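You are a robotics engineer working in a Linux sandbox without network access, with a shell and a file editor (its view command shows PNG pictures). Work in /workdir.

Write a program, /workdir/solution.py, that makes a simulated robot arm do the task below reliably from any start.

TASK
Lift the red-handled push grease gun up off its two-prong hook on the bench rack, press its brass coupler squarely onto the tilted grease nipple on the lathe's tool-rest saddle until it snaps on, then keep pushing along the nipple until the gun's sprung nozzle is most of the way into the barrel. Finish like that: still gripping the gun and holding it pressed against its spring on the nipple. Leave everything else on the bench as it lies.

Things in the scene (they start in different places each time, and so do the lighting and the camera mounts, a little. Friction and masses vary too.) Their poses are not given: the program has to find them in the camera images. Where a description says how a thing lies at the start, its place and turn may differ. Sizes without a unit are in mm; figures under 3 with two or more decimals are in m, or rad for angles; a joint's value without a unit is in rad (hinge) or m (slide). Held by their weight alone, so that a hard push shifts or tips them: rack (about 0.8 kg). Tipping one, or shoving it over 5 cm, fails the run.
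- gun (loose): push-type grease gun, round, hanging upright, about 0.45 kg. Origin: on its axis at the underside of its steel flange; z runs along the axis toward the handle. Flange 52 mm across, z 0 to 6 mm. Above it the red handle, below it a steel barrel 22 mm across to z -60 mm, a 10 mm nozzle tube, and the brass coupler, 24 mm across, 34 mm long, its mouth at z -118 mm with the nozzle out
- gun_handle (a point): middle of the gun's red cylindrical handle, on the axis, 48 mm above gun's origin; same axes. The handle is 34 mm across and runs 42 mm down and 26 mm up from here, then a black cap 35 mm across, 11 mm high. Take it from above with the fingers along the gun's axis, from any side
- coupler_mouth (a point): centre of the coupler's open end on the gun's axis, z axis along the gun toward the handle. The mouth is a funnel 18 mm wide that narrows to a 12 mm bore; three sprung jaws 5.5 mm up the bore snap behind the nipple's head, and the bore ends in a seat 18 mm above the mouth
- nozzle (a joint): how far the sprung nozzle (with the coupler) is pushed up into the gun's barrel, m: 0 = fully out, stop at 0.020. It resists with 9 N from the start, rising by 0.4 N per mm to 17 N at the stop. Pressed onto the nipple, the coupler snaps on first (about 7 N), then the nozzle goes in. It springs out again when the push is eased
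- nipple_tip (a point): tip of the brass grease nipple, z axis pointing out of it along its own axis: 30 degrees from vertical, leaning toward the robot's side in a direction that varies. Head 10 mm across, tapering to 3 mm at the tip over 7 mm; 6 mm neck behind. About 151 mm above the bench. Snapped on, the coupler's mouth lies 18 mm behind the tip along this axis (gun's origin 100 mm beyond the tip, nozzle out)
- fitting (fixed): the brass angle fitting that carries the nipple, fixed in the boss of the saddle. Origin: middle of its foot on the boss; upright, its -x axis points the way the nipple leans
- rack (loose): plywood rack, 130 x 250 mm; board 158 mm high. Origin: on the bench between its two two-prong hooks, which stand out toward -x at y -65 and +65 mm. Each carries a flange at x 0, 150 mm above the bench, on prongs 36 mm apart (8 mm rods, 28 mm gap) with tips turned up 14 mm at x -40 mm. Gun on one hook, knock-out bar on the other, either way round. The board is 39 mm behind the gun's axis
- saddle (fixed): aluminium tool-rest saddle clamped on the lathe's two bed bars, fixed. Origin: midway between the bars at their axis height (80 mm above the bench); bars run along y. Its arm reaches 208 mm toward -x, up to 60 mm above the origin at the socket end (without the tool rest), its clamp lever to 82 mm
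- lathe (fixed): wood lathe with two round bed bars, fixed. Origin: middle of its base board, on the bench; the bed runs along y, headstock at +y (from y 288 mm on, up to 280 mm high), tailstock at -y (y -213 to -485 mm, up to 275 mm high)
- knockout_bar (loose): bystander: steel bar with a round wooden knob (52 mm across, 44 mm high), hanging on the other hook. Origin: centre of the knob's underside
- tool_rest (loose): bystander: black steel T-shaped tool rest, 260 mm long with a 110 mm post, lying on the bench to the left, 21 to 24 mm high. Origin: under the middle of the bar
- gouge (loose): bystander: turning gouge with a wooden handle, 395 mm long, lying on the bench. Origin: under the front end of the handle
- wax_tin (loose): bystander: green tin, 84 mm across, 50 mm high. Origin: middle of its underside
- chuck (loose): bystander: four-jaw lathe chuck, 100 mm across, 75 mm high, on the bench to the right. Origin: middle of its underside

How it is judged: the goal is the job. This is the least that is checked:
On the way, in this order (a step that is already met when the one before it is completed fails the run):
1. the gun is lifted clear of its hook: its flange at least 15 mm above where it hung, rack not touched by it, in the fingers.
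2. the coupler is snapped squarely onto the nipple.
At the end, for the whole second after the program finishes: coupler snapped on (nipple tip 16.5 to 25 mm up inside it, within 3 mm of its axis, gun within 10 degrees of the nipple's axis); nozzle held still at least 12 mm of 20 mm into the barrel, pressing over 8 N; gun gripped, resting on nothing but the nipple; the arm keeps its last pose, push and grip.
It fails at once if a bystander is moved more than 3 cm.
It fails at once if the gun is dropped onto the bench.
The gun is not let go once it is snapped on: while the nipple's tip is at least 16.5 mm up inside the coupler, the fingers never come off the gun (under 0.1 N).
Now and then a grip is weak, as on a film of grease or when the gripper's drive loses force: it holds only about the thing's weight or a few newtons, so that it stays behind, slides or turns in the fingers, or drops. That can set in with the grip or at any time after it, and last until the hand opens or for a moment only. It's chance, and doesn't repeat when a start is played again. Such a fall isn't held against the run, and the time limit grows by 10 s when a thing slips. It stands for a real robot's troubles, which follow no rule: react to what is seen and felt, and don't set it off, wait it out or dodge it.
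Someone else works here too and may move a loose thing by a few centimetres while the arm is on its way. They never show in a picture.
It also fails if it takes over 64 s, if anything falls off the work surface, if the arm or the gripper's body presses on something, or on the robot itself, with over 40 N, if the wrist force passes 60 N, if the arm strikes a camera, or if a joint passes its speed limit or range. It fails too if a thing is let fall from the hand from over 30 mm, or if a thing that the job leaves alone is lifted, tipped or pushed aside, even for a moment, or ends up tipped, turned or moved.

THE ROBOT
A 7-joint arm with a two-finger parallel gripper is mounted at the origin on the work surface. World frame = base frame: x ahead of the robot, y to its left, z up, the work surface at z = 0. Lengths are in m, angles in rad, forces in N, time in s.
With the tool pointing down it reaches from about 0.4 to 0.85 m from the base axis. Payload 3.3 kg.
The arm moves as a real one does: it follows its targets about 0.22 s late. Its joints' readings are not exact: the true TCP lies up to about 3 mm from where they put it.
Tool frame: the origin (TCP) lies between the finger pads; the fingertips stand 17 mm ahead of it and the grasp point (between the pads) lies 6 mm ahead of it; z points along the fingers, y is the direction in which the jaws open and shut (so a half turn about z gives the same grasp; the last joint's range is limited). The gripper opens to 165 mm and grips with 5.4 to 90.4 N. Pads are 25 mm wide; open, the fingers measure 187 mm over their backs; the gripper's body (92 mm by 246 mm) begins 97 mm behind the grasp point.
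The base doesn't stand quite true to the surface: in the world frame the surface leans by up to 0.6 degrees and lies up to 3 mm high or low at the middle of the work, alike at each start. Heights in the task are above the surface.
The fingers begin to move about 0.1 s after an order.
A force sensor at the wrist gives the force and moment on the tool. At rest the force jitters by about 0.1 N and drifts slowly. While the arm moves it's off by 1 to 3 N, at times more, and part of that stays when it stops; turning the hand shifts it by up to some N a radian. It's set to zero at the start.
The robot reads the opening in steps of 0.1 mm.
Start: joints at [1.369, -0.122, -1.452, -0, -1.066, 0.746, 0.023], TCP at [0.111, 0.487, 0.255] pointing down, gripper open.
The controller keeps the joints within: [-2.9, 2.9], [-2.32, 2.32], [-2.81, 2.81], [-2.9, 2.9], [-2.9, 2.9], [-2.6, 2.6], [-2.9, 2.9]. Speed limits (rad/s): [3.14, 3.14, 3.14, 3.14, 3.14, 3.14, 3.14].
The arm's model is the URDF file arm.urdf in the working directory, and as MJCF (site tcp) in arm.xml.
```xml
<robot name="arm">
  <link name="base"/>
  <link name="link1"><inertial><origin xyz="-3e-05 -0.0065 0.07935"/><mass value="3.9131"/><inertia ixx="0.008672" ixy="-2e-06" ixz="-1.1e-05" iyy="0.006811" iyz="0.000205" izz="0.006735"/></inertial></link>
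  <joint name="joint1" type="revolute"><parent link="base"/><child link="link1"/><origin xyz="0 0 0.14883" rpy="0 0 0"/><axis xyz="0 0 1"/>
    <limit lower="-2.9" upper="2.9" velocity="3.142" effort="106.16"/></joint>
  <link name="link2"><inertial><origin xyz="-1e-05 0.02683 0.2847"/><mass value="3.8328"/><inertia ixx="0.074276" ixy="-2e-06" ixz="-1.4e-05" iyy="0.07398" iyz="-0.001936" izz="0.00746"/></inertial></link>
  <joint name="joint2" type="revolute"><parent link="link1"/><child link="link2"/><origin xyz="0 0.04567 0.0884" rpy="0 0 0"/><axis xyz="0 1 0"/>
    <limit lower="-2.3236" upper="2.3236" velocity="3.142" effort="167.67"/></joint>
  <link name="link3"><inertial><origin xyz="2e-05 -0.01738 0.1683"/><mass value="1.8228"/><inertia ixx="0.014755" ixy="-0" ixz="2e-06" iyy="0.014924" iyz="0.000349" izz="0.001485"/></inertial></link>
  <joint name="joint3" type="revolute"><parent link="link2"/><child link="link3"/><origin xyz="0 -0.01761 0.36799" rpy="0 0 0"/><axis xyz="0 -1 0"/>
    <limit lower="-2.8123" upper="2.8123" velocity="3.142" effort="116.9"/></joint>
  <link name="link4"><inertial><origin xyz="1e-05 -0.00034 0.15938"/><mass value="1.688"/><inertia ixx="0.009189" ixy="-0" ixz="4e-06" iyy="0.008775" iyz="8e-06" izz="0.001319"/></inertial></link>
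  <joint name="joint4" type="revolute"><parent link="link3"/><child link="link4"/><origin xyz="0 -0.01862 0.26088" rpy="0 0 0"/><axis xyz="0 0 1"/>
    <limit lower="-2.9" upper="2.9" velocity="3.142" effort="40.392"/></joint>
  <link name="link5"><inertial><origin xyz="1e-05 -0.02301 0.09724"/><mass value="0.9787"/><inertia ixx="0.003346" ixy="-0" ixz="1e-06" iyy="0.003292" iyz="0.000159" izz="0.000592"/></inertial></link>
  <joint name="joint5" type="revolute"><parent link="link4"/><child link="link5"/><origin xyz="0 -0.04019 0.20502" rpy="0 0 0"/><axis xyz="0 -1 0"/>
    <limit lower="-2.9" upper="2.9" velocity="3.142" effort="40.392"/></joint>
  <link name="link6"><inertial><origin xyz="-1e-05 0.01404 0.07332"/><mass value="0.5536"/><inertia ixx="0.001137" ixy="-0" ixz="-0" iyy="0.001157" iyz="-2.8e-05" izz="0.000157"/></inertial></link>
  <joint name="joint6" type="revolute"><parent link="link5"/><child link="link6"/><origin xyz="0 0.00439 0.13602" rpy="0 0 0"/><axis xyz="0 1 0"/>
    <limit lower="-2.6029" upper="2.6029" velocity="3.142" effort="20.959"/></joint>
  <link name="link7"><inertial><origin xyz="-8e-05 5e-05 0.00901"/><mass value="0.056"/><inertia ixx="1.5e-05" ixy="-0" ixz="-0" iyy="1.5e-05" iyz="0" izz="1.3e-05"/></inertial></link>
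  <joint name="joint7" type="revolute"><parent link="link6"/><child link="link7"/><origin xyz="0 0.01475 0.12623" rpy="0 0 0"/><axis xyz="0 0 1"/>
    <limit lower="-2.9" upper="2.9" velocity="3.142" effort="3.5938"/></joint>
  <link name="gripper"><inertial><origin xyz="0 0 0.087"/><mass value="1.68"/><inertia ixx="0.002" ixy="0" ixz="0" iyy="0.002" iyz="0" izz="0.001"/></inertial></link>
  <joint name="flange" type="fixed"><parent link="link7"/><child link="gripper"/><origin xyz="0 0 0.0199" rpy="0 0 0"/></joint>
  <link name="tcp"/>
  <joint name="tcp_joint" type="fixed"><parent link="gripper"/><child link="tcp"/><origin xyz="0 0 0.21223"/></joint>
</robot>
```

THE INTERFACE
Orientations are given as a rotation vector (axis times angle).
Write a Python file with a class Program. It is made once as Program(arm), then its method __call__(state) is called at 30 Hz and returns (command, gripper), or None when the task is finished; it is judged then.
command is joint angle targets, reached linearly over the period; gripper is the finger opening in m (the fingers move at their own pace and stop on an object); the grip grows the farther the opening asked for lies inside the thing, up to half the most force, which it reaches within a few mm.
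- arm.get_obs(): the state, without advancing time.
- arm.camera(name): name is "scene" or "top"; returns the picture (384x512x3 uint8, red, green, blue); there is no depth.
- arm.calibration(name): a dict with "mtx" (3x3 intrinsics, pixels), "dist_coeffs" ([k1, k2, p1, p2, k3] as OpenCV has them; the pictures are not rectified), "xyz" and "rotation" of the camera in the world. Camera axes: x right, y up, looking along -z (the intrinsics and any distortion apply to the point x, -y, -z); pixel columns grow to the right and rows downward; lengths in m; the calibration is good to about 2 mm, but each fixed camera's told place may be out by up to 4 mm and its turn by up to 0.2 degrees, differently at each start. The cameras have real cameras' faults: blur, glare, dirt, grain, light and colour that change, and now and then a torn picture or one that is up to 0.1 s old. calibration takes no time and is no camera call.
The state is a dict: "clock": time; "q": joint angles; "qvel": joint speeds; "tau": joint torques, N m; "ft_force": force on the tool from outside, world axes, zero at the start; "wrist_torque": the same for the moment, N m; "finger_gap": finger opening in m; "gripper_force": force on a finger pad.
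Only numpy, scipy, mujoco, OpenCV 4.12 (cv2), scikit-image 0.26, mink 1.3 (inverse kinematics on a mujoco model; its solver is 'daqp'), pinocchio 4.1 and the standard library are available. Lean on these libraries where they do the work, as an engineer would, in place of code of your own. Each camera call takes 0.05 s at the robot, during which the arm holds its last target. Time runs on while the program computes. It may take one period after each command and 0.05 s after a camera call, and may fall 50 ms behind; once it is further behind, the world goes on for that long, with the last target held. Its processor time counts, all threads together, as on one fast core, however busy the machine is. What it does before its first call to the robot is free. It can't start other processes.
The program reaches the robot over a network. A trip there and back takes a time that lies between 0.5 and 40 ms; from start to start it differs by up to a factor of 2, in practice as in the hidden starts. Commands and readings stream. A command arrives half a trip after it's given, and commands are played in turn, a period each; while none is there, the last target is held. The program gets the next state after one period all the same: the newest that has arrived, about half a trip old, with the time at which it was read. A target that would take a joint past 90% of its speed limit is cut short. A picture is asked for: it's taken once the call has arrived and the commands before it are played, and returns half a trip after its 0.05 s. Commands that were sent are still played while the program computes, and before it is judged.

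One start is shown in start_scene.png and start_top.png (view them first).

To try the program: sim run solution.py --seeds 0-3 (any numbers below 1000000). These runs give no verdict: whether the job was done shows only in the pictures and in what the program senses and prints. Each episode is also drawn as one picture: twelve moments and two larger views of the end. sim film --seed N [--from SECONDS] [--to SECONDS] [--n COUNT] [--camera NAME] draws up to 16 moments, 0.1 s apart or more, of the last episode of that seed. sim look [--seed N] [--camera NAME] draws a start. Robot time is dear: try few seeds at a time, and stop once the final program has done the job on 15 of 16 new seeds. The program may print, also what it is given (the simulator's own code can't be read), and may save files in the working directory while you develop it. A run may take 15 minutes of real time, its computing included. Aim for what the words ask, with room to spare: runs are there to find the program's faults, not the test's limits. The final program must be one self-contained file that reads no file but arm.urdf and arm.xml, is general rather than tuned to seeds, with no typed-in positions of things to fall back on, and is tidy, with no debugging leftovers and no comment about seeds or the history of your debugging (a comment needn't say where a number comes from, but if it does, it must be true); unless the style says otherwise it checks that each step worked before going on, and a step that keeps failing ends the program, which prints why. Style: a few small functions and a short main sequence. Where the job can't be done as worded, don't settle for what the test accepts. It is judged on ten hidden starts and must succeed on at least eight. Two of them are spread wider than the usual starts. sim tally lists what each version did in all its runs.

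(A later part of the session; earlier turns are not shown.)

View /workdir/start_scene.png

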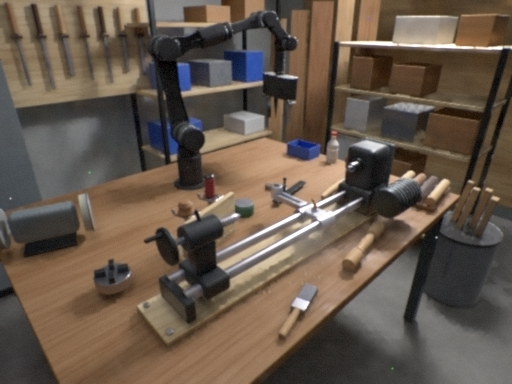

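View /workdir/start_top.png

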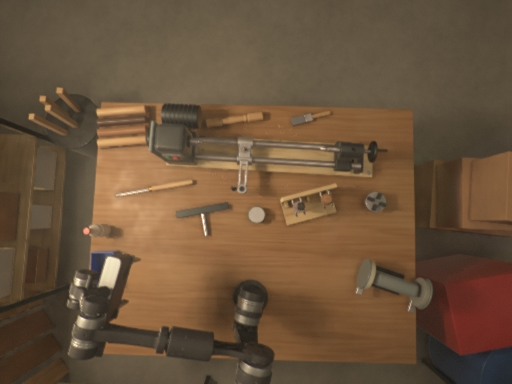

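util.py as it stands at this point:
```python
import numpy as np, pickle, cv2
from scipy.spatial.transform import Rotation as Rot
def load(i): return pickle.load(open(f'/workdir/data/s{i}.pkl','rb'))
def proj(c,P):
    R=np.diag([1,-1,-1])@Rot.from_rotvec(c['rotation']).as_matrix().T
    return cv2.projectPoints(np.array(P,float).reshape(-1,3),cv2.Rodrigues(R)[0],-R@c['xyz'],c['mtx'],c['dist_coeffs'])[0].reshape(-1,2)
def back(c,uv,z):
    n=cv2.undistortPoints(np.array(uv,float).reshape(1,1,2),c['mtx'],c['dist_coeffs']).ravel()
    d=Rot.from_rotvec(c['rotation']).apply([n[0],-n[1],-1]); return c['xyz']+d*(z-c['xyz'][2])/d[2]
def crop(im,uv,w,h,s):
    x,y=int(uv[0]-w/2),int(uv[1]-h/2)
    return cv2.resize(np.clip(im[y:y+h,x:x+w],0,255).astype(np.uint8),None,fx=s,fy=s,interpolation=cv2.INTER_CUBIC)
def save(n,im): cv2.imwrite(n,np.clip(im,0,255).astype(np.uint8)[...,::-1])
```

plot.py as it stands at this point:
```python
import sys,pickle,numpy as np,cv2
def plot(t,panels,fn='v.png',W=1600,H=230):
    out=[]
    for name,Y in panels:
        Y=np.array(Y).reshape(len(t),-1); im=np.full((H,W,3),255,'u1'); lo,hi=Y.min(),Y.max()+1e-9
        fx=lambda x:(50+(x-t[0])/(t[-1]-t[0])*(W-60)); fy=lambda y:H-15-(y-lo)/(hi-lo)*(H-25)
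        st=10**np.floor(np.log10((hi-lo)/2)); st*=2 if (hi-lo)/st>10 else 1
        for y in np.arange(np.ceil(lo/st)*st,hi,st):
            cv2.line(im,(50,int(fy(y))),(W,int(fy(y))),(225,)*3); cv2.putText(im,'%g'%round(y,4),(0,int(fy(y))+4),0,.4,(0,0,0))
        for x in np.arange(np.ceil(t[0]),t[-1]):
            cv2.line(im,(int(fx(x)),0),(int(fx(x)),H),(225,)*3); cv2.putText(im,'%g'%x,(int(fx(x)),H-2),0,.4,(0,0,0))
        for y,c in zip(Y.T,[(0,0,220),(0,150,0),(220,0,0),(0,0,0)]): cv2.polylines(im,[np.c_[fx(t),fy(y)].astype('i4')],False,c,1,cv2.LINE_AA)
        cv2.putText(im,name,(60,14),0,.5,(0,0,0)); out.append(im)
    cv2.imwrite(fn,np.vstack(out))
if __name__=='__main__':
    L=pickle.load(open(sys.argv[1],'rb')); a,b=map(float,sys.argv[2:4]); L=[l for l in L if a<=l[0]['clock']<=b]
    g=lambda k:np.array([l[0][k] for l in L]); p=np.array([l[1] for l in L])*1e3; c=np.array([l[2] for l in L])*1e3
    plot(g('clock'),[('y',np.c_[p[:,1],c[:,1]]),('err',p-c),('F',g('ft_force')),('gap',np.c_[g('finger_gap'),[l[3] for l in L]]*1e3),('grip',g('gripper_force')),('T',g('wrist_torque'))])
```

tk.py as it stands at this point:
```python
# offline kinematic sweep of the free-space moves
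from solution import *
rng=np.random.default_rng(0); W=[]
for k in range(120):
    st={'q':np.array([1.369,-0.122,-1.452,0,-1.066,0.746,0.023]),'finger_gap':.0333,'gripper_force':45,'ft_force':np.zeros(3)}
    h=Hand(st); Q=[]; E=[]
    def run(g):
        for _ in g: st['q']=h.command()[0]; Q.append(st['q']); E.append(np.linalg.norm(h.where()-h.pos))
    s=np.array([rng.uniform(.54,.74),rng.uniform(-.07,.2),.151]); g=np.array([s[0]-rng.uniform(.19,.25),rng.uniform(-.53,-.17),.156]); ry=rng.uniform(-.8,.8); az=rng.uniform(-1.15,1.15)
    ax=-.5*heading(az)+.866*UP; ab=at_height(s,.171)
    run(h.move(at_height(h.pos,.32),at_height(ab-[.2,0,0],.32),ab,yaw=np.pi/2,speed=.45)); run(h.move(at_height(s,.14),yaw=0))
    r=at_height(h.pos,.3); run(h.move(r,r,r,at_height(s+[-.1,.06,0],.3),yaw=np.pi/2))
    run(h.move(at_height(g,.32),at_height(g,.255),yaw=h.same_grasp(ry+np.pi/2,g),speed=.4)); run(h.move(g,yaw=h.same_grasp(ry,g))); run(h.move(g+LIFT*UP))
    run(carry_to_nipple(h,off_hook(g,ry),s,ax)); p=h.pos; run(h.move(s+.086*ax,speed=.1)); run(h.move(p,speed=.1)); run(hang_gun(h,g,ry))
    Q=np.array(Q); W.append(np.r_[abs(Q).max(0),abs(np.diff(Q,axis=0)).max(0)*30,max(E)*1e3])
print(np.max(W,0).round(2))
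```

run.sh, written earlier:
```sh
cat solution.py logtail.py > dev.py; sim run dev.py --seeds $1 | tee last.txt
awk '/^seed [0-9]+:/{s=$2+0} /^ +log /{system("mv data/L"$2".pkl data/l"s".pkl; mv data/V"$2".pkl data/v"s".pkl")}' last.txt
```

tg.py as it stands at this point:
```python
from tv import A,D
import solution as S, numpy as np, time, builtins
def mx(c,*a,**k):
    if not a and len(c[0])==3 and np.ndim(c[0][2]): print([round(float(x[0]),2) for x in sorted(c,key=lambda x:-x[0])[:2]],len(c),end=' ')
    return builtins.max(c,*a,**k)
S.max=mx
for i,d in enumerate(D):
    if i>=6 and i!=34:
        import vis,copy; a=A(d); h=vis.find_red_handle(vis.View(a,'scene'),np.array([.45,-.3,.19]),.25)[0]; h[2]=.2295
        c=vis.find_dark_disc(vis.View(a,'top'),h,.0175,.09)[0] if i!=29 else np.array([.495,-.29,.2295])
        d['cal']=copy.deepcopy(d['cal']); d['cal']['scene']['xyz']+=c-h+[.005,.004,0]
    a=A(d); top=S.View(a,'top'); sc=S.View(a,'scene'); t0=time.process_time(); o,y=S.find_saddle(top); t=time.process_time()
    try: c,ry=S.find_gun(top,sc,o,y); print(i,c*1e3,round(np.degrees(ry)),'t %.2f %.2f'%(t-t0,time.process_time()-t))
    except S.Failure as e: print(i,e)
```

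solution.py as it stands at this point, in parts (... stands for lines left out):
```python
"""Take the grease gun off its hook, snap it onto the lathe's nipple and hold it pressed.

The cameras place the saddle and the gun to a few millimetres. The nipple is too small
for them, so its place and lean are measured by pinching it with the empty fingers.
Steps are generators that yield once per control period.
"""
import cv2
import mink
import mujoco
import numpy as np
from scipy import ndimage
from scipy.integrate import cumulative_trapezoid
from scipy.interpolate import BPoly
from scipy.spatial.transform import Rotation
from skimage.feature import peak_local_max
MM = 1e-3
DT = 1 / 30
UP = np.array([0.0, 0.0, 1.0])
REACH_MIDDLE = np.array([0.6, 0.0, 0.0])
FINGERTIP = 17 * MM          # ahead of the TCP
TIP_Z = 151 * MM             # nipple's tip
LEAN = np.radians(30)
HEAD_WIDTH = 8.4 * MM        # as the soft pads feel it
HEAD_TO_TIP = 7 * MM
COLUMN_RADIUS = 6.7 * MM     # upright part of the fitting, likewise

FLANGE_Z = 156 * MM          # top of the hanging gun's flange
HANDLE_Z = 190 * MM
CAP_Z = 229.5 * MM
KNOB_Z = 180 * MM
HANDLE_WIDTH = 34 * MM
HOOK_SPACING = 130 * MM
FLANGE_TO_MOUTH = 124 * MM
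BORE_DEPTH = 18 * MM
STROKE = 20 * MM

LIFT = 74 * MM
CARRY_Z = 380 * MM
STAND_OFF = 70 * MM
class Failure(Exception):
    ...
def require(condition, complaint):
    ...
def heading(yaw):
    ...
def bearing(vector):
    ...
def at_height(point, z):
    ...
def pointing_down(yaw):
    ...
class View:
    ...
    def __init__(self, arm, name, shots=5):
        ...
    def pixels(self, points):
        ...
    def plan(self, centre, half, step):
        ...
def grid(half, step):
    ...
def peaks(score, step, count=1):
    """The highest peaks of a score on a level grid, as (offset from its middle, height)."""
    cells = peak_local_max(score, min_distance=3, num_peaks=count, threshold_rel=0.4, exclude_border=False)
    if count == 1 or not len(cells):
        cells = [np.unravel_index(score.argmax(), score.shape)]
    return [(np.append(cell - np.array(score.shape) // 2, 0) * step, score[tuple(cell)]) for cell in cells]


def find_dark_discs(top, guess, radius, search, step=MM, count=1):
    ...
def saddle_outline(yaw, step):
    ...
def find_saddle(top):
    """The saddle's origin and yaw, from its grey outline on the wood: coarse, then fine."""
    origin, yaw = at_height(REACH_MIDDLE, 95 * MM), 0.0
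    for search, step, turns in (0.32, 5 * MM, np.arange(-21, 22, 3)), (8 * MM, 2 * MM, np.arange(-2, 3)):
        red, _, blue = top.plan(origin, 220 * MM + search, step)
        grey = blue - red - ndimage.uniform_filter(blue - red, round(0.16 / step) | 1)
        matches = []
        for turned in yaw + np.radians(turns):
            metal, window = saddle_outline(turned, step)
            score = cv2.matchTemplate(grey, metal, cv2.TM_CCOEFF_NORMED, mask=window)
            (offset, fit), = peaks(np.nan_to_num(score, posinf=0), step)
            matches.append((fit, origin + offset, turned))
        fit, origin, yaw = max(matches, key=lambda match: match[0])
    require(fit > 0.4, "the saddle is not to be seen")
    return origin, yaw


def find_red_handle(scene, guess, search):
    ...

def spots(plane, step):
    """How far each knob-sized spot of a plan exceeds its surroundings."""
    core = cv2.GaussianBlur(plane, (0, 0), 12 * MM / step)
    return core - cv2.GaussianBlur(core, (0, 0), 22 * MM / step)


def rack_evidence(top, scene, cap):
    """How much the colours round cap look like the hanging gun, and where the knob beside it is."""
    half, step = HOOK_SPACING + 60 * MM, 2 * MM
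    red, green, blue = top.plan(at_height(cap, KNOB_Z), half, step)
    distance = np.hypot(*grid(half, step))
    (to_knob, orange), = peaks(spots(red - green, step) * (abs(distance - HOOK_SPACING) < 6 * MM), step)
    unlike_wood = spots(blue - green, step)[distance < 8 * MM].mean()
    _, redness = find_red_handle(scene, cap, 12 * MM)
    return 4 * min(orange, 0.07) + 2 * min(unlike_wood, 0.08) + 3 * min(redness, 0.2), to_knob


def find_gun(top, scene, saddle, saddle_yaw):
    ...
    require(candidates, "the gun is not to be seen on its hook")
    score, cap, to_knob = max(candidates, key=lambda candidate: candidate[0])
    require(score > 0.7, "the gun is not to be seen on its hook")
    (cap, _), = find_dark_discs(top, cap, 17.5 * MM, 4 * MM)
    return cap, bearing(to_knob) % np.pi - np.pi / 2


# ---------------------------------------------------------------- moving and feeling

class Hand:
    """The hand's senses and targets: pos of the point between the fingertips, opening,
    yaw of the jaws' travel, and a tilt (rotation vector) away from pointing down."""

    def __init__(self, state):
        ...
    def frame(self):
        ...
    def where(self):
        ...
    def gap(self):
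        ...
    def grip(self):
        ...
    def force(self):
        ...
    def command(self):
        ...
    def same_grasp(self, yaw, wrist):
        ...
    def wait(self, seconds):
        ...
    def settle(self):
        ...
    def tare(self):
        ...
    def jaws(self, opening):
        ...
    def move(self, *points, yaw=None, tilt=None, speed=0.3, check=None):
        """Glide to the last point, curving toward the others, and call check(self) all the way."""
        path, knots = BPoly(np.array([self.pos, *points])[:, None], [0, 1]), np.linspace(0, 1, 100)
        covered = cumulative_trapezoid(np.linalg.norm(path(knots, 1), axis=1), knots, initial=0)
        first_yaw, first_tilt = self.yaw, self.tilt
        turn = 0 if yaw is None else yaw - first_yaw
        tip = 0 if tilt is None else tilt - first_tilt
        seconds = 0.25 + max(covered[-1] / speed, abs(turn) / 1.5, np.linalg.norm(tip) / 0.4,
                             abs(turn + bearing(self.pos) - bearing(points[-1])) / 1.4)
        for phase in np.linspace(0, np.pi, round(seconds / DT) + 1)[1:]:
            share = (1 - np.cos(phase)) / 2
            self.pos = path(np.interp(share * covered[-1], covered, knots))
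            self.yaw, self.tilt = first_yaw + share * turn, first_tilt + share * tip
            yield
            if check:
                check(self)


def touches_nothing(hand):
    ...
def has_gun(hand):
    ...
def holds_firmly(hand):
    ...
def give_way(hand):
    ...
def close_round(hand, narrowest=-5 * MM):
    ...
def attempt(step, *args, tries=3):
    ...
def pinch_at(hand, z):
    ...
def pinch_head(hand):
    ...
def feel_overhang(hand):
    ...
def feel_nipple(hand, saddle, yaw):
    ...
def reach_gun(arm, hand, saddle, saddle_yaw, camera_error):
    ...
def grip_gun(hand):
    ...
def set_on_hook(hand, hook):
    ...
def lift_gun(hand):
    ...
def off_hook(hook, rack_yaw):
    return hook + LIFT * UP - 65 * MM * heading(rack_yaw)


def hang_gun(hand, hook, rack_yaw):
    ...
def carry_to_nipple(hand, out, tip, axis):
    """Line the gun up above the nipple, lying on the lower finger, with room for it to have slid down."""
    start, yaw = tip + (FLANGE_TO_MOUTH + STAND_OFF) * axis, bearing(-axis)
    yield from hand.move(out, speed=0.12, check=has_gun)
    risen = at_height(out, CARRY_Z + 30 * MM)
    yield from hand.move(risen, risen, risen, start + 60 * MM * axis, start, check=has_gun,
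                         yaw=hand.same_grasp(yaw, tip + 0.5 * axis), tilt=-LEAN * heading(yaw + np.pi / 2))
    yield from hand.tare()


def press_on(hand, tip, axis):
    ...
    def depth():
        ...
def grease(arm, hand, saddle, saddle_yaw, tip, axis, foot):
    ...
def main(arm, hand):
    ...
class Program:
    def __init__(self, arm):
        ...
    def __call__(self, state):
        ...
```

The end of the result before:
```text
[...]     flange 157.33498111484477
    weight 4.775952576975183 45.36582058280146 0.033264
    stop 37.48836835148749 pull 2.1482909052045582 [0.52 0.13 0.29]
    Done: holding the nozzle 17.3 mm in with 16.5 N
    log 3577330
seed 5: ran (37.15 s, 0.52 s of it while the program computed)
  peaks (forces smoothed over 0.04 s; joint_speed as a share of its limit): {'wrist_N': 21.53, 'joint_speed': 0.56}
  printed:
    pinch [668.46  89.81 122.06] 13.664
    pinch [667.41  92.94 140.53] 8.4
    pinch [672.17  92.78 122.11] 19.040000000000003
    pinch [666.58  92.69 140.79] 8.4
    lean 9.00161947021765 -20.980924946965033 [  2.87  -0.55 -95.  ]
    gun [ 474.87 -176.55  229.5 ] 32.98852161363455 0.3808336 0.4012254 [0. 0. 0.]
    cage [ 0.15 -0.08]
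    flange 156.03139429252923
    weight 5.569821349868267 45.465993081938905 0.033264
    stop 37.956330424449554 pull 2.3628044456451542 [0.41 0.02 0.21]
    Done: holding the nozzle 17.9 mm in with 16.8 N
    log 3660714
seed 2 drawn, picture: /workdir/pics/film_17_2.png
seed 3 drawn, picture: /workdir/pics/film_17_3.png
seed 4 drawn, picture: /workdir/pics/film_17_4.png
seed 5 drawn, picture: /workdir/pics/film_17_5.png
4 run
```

```bash
cd /workdir; cat > vv.py <<'E'
import sys,pickle; from solution import *; from util import save
class A:
    def __init__(s,v): s.v=v
    def calibration(s,n): return s.v[1]
    def camera(s,n): return s.v[2]
def views(sd): return [(v[0],View(A(v),v[0],1)) for v in pickle.load(open(f'data/v{sd}.pkl','rb'))]
if __name__=='__main__':
    V=views(sys.argv[1]); T=[v for n,v in V if n=='top']; S=[v for n,v in V if n=='scene']; o,y=find_saddle(T[0]); rows=[]
    for t in T:
        c,ry=find_gun(t,S[0],o,y); print(c,np.degrees(ry)); r,g,b=t.plan(at_height(c,.18),.2,.001)
        rows.append(np.hstack([np.exp(np.dstack([r,g,b]))-8,np.dstack([spots(r-g,.001)*2000+100]*3)]))
    save('v2.png',np.vstack(rows))
E
python vv.py 5; python plot.py data/l5.pkl 20 31
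```

View /workdir/v2.png

View /workdir/v.png

```text
[ 0.472  -0.176   0.2295] -3.691385986451279
[ 0.472  -0.176   0.2295] 32.98852161363455
```

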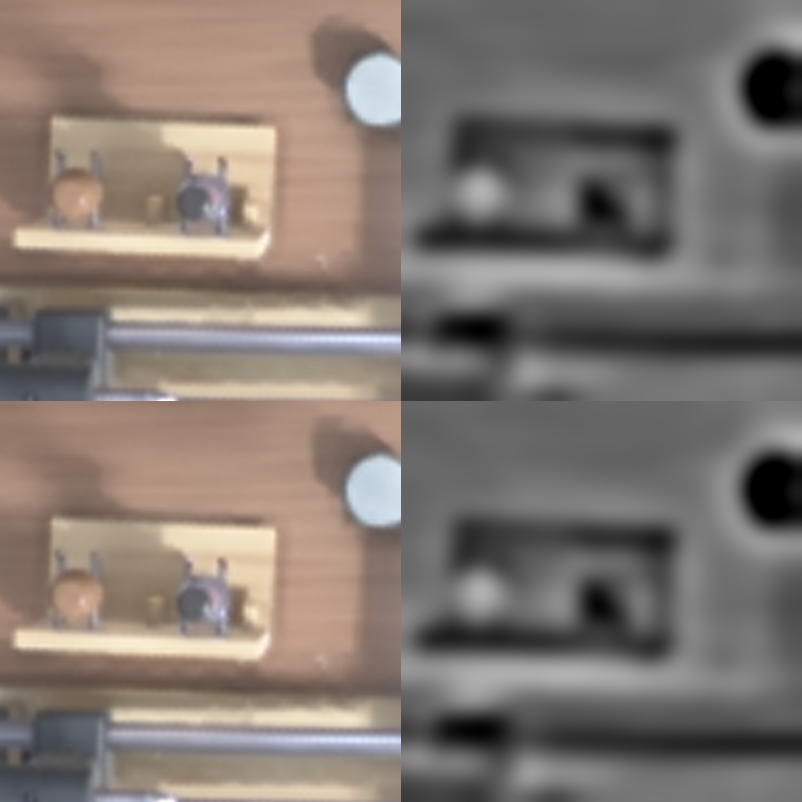

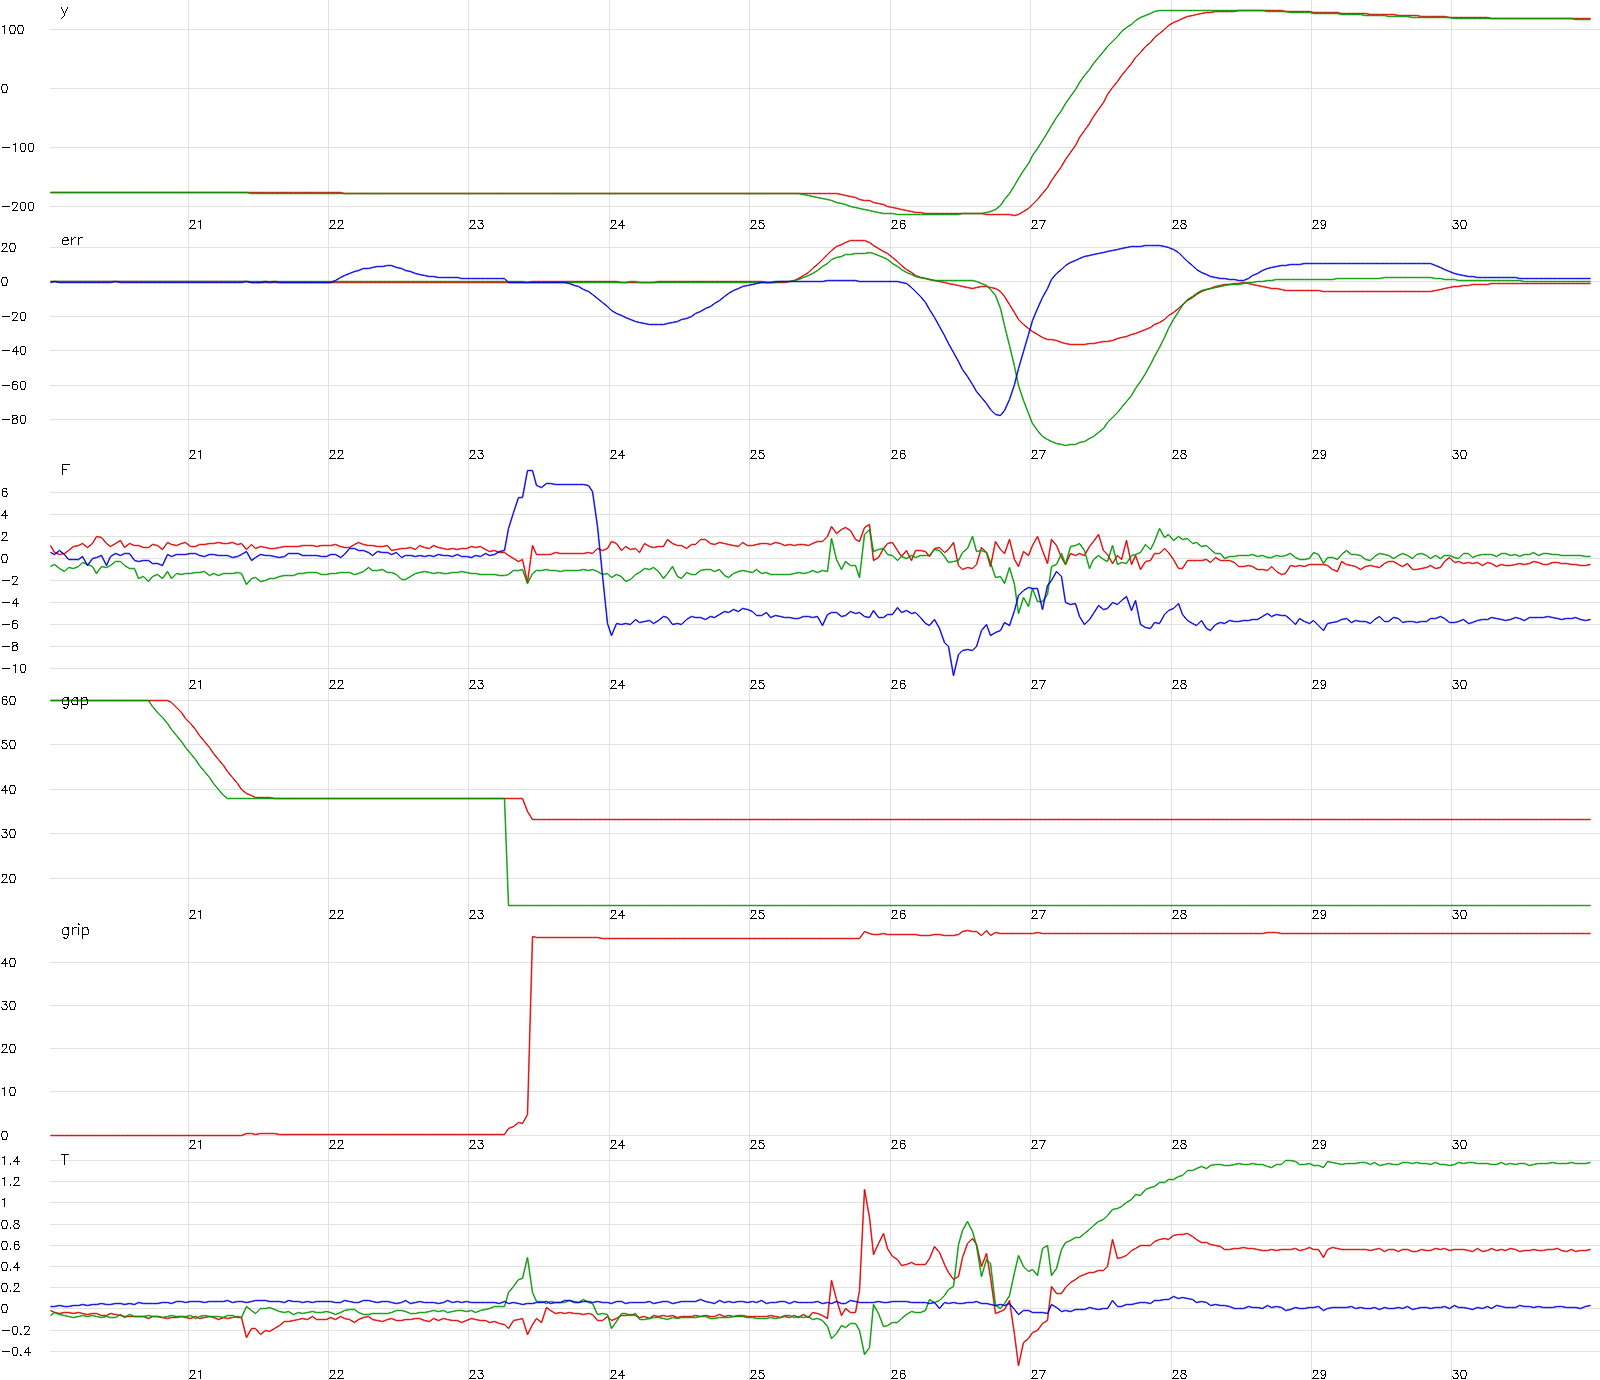

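```bash
cd /workdir; python - <<'E'
s=open('solution.py').read()
a=s.index('def rack_evidence'); b=s.index('# ---------------------------------------------------------------- moving')
s=s[:a]+'''def gun_evidence(top, scene, cap):
    """How much cap looks like the gun's: no wood and a red handle below it, the orange knob beside it."""
    half, step = HOOK_SPACING + 60 * MM, 3 * MM
    red, green, blue = top.plan(at_height(cap, KNOB_Z), half, step)
    distance = np.hypot(*grid(half, step))
    orange = spots(red - green, step)[abs(distance - HOOK_SPACING) < 6 * MM].max()
    unlike_wood = spots(blue - green, step)[distance < 8 * MM].mean()
    _, redness = find_red_handle(scene, cap, 12 * MM)
    return 3 * min(orange, 0.05) + 2 * min(unlike_wood, 0.08) + 3 * min(redness, 0.25)


def find_board(top, cap):
    """The rack's yaw, from the bright top edge of its board behind cap, and a score up to 1."""
    half, step = 0.22, 2 * MM
    _, green, _ = top.plan(at_height(cap, BOARD_Z), half, step)
    yaws = np.radians(np.arange(-75, 76))
    yaw, x, y = np.meshgrid(yaws, np.arange(22, 74, 2) * MM, np.arange(-180, 181, 10) * MM, indexing="ij")
    cells = np.array([x * np.cos(yaw) - y * np.sin(yaw), x * np.sin(yaw) + y * np.cos(yaw)])
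    lines = ndimage.map_coordinates(green, (cells + half) / step, order=1)
    before, edge, behind = lines[:, :-12], lines[:, 6:-6], lines[:, 12:]
    ridge = 0.4 * np.tanh((edge - before) / 0.15) + 0.6 * np.tanh((edge - behind) / 0.25)
    score = np.maximum(ridge[..., :24].mean(axis=2), ridge[..., -24:].mean(axis=2)).max(axis=1)  # either hook
    return yaws[score.argmax()], score.max()


def find_gun(top, scene, saddle, saddle_yaw):
    """The hanging gun's black cap, between the robot and the lathe, and the rack's yaw."""
    discs = find_dark_discs(top, at_height(REACH_MIDDLE, CAP_Z), 17.5 * MM, 0.66, 3 * MM, count=400)
    caps = [(rim + gun_evidence(top, scene, cap), cap) for cap, rim in discs
            if cap[0] > 0.2 and (cap - saddle) @ heading(saddle_yaw) < -0.1]
    likeliest = sorted(caps, key=itemgetter(0))[-6:]
    score, cap = max(((score + 0.5 * find_board(top, cap)[1], cap) for score, cap in likeliest),
                     key=itemgetter(0), default=(0, None))
    require(score > 0.85, "the gun is not to be seen on its hook")
    (cap, _), = find_dark_discs(top, cap, 17.5 * MM, 4 * MM)
    return cap, find_board(top, cap)[0]


'''+s[b:]
s=s.replace("key=lambda match: match[0]","key=itemgetter(0)").replace("import cv2\n","from operator import itemgetter\n\nimport cv2\n").replace("HANDLE_WIDTH = 34","BOARD_Z = 158 * MM\nHANDLE_WIDTH = 34").replace("threshold_rel=0.4","threshold_rel=0.25")
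s=s.replace('''        covered = cumulative_trapezoid(np.linalg.norm(path(knots, 1), axis=1), knots, initial=0)
''','''        stride = np.linalg.norm(path(knots, 1), axis=1) + 1e-9
        bend = np.linalg.norm(np.cross(path(knots, 1), path(knots, 2)), axis=1) / stride
        times = cumulative_trapezoid(np.maximum(stride / speed, np.sqrt(bend / BEND_ACCEL)), knots, initial=0)
''').replace("covered[-1] / speed","times[-1]").replace("covered[-1], covered","times[-1], times").replace("LIFT = 74","BEND_ACCEL = 0.7\nLIFT = 74")
s=s.replace('''    risen = at_height(out, CARRY_Z + 30 * MM)
    yield from hand.move(risen, risen, risen, start + 60 * MM * axis, start, check=has_gun,''','''    yield from hand.move(at_height(out, CARRY_Z - 50 * MM), speed=0.2, check=has_gun)
    yield from hand.move(at_height(out, CARRY_Z + 50 * MM), start + 60 * MM * axis, start, check=has_gun,''').replace("65 * MM * heading(rack","70 * MM * heading(rack")
open('solution.py','w').write(s)
s=open('tg.py').read()
s=s.replace("    if not a and len(c[0])==3 and np.ndim(c[0][2]): print","    if 'default' in k: c=list(c); print")
s=s.replace("for i,d in enumerate(D):","import cv2; from util import save; tiles=[]\nfor i,d in enumerate(D):")+'''    im=np.ascontiguousarray(np.clip(np.exp(np.dstack(top.plan(S.at_height(c,.158),.2,.0015)))-8,0,255).astype('u1'))
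    P=[tuple(int(v) for v in ((.047*S.heading(ry)+k*S.heading(ry+np.pi/2))/.0015+133.5)[1::-1]) for k in(-.2,.2)]
    cv2.line(im,*P,(0,0,255),1); cv2.circle(im,(133,133),3,(0,255,0)); tiles.append(im)
save('v.png',np.vstack([np.hstack(tiles[j:j+6]) for j in range(0,36,6)]))
'''
open('tg.py','w').write(s)
E
python tg.py; python vv.py 5; python tk.py
```

View /workdir/v.png

```text
[2.15, 1.12] 6 0 [ 431.  -350.   229.5] -19 t 0.17 0.45
[1.91, 1.63] 6 1 [ 518.  -214.   229.5] 11 t 0.18 0.60
[2.1, 1.62] 6 2 [ 411.  -284.   229.5] 16 t 0.18 0.63
[2.07, 1.8] 6 3 [ 460.  -285.   229.5] -8 t 0.17 0.49
[2.11, 1.31] 6 4 [ 489.  -371.   229.5] -10 t 0.16 0.51
[2.01, 1.41] 6 5 [ 472.  -176.   229.5] -3 t 0.16 0.56
[1.94, 1.55] 6 6 [ 467.  -383.   229.5] 8 t 0.16 0.53
[1.99, 1.32] 6 7 [ 454.  -515.   229.5] -23 t 0.17 0.64
[2.1, 1.45] 6 8 [ 451.  -178.   229.5] 43 t 0.17 0.45
[2.06, 1.66] 6 9 [ 357.  -287.   229.5] -11 t 0.16 0.51
[2.24, 1.66] 6 10 [ 394.  -187.   229.5] -15 t 0.18 0.38
[2.14, 1.65] 6 11 [ 398.  -184.   229.5] -6 t 0.17 0.44
[2.12, 1.77] 6 12 [ 426.  -273.   229.5] 9 t 0.18 0.65
[1.98, 1.71] 6 13 [ 473.  -442.   229.5] 23 t 0.17 0.60
[2.07, 1.35] 6 14 [ 463.  -312.   229.5] -28 t 0.18 0.63
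[2.07, 1.67] 6 15 [ 427.  -287.   229.5] 13 t 0.18 0.55
[2.03, 1.6] 6 16 [ 358.  -286.   229.5] -7 t 0.17 0.45
[2.02, 1.54] 6 17 [ 369.  -281.   229.5] 26 t 0.17 0.63
[2.17, 1.71] 6 18 [ 446.  -243.   229.5] 5 t 0.18 0.53
[2.15, 1.6] 6 19 [ 373.  -181.   229.5] 9 t 0.18 0.51
[1.99, 1.6] 6 20 [ 488.  -331.   229.5] 10 t 0.18 0.69
[1.85, 1.54] 6 21 [ 501.  -308.   229.5] 9 t 0.19 0.57
[1.69, 1.45] 6 22 [ 414.  -277.   229.5] -12 t 0.17 0.60
[2.07, 1.53] 6 23 [ 424.  -377.   229.5] 14 t 0.17 0.64
[2.04, 0.99] 6 24 [ 369.  -390.   229.5] -9 t 0.18 0.44
[1.8, 1.34] 6 25 [ 406.  -364.   229.5] 13 t 0.17 0.50
[2.09, 1.91] 6 26 [ 500.  -256.   229.5] -7 t 0.17 0.60
[2.09, 1.66] 6 27 [ 405.  -260.   229.5] -10 t 0.17 0.57
[1.51, 0.89] 6 28 [ 475.  -371.   229.5] 10 t 0.16 0.57
[1.13, 1.06] 6 29 [ 517.  -319.   229.5] 1 t 0.18 0.59
[2.08, 1.69] 6 30 [ 447.  -221.   229.5] 22 t 0.16 0.51
[2.02, 1.77] 6 31 [ 474.  -106.   229.5] 6 t 0.16 0.52
[2.09, 1.33] 6 32 [ 407.  -343.   229.5] 3 t 0.17 0.45
[1.58, 1.22] 6 33 [ 411.  -180.   229.5] -9 t 0.17 0.62
[1.43, 0.97] 6 34 [ 467.  -354.   229.5] -23 t 0.16 0.57
[2.06, 1.64] 6 35 [ 416.  -415.   229.5] -4 t 0.16 0.55
[ 0.472  -0.176   0.2295] -3.0000000000000004
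[ 0.472  -0.176   0.2295] -3.0000000000000004
[1.37 0.75 1.98 0.55 1.31 1.33 2.24 2.04 0.98 0.91 0.69 0.47 0.73 2.08
 0.  ]
```

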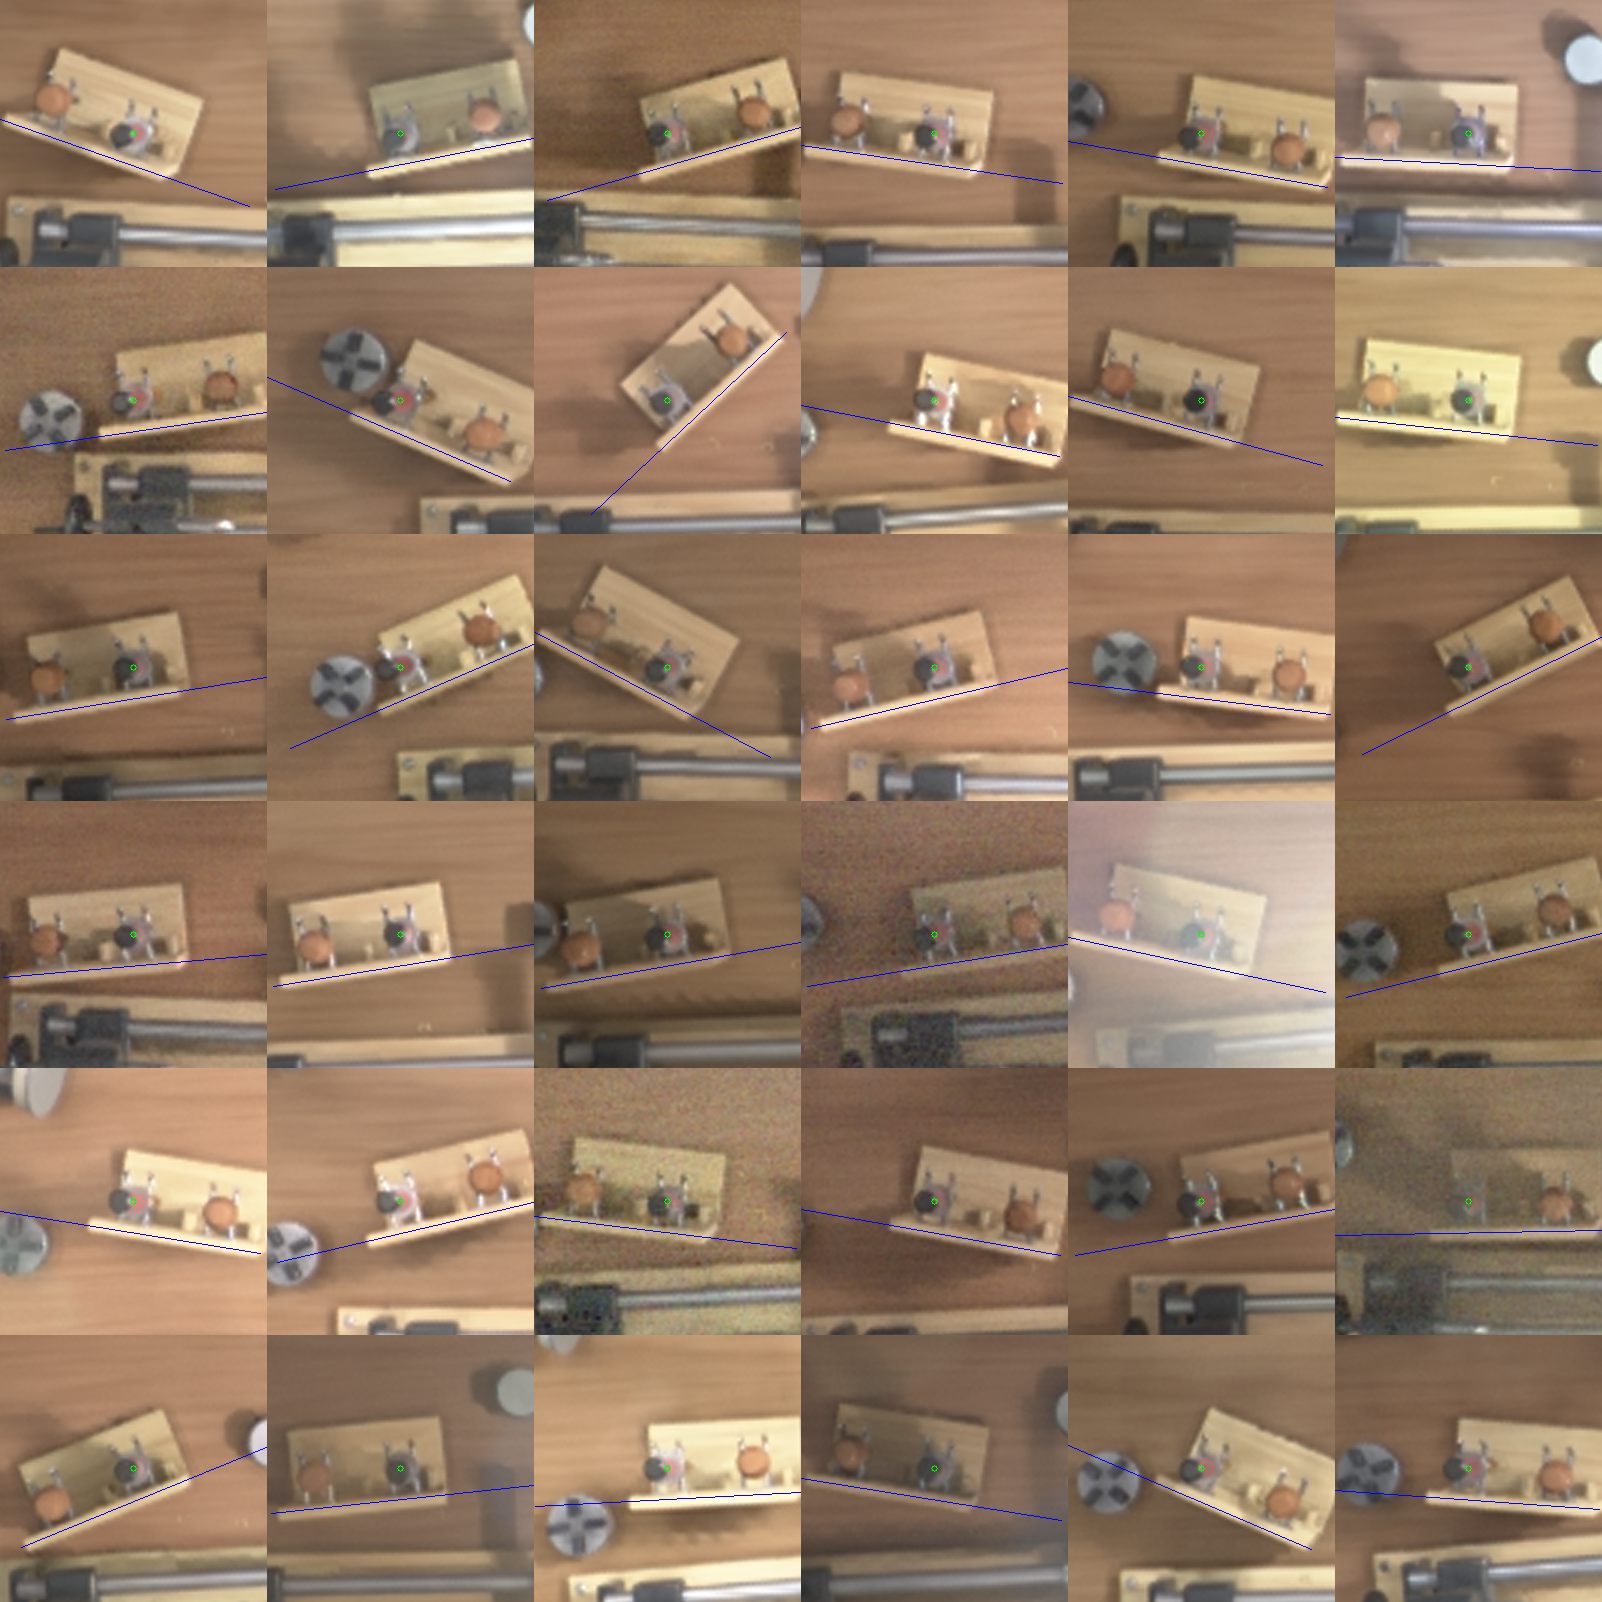

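```bash
cd /workdir; bash run.sh 6-13 | grep -v -e drawn -e pinch -e ' log '
```

```text
seed 6: ran (37.63 s, 0.62 s of it while the program computed)
  peaks (forces smoothed over 0.04 s; joint_speed as a share of its limit): {'wrist_N': 20.56, 'joint_speed': 0.56}
  printed:
    lean 8.80416498814917 30.850322164127984 [  3.25  -1.41 -95.  ]
    gun [ 420.25 -136.41  229.5 ] 17.0 0.18458399 0.09672734 [-2.  2.  0.]
    cage [-0.36  1.86]
    flange 155.40290210643008
    weight 4.667544770768773 45.19817934371531 0.033264
    stop 34.798517319983404 pull 2.551302163688756 [-0.33 -0.81 -0.39]
    Done: holding the nozzle 17.5 mm in with 16.6 N
seed 7: ran (39.27 s, 0.61 s of it while the program computed)
  peaks (forces smoothed over 0.04 s; joint_speed as a share of its limit): {'wrist_N': 20.22, 'joint_speed': 0.56}
  printed:
    lean 9.059326287312974 -17.726480575389935 [  3.03  -1.02 -95.  ]
    gun [ 376.03 -305.02  229.5 ] 6.000000000000001 0.26379597 0.25924152 [ 8. -4.  0.]
    cage [ 0.04 -0.05]
    flange 156.09391461781271
    weight 5.488181363206798 46.39542671860568 0.033264
    stop 38.27340198527125 pull 0.4999829830495527 [ 2.08 -0.35  1.2 ]
    Done: holding the nozzle 17.8 mm in with 16.8 N
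seed 8: ran (38.52 s, 0.6 s of it while the program computed)
  peaks (forces smoothed over 0.04 s; joint_speed as a share of its limit): {'wrist_N': 21.99, 'joint_speed': 0.56}
  printed:
    lean 9.10354924869851 -20.088329817296536 [  0.79  -1.25 -95.  ]
    gun [ 332.79 -346.25  229.5 ] -22.0 0.3088565 0.30729842 [0. 0. 0.]
    cage [0.56 0.38]
    flange 156.08751521925768
    weight 4.392477316887387 45.46372523551156 0.033264
    stop 38.04573069077535 pull 2.651296048230461 [ 0.14 -0.19  0.11]
    Done: holding the nozzle 17.8 mm in with 16.7 N
seed 9: ran (39.47 s, 0.63 s of it while the program computed)
  peaks (forces smoothed over 0.04 s; joint_speed as a share of its limit): {'wrist_N': 19.01, 'joint_speed': 0.55}
  printed:
    lean 8.887189655893163 -38.28693301872397 [ -3.12  -4.79 -95.  ]
    gun [ 497.88 -380.79  229.5 ] 16.0 0.30461803 0.31638026 [0. 0. 0.]
    cage [0.56 2.56]
    flange 157.42601100893282
    weight 4.848112487313932 45.507940271054395 0.033264
    stop 37.80634177569185 pull 1.2779249531394374 [1.37 0.15 0.58]
    Done: holding the nozzle 17.7 mm in with 16.7 N
seed 10: ran (37.62 s, 0.55 s of it while the program computed)
  peaks (forces smoothed over 0.04 s; joint_speed as a share of its limit): {'wrist_N': 21.82, 'joint_speed': 0.56}
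  printed:
    lean 9.174300561583363 -13.726548639452542 [ -0.05  -3.21 -95.  ]
    gun [ 427.95 -177.21  229.5 ] -5.0 0.16374485 0.16108614 [0. 0. 0.]
    cage [0.35 0.56]
    flange 155.85001376936614
    weight 3.974697817108594 45.24193317899062 0.033264
    stop 37.840301112433 pull 2.8353153501080763 [ 0.5  -0.5   0.36]
    Done: holding the nozzle 18.0 mm in with 17.3 N
seed 11: ran (40.28 s, 0.41 s of it while the program computed)
  peaks (forces smoothed over 0.04 s; joint_speed as a share of its limit): {'wrist_N': 20.05, 'joint_speed': 0.56}
  printed:
    lean 9.181714096286115 1.1471955719803273 [  6.8   -2.44 -95.  ]
    gun [ 464.8  -290.44  229.5 ] -4.0 0.34773996 0.38825247 [-4.  2.  0.]
    cage [0.07 2.49]
    flange 156.5653173782836
    Trying again: the grip on the handle is not firm
    flange 156.78446694079193
    weight 5.000838412289186 45.20007075814647 0.033376
    stop 28.19954191816304 pull 2.1621807623634224 [-0.13 -0.36 -0.07]
    Done: holding the nozzle 17.4 mm in with 16.8 N
seed 12: ran (38.68 s, 0.57 s of it while the program computed)
  peaks (forces smoothed over 0.04 s; joint_speed as a share of its limit): {'wrist_N': 21.35, 'joint_speed': 0.56}
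  printed:
    lean 9.237003459261889 -3.891272522651729 [ -0.88  -3.42 -95.  ]
    gun [ 403.12 -343.42  229.5 ] -41.0 0.22613503 0.2264344 [0. 0. 0.]
    cage [ 0.02 -0.02]
    flange 156.77612100913115
    weight 5.136758760188578 45.21966124523715 0.033264
    stop 38.16103548757957 pull 1.536165984902 [ 0.52 -0.25  0.31]
    Done: holding the nozzle 17.6 mm in with 16.8 N
seed 13: ran (38.94 s, 0.58 s of it while the program computed)
  peaks (forces smoothed over 0.04 s; joint_speed as a share of its limit): {'wrist_N': 21.63, 'joint_speed': 0.55}
  printed:
    lean 8.846327307425337 27.57675964323759 [ -0.94  -6.77 -95.  ]
    gun [ 401.06 -317.77  229.5 ] -14.0 0.29078275 0.29265988 [0. 0. 0.]
    cage [0.42 2.26]
    flange 156.44234692016195
    weight 5.427933097722604 45.242752278393965 0.033264
    stop 38.33917842290727 pull 2.8798826827985624 [-0.19  0.03 -0.09]
    Done: holding the nozzle 17.2 mm in with 16.6 N
8 run
```

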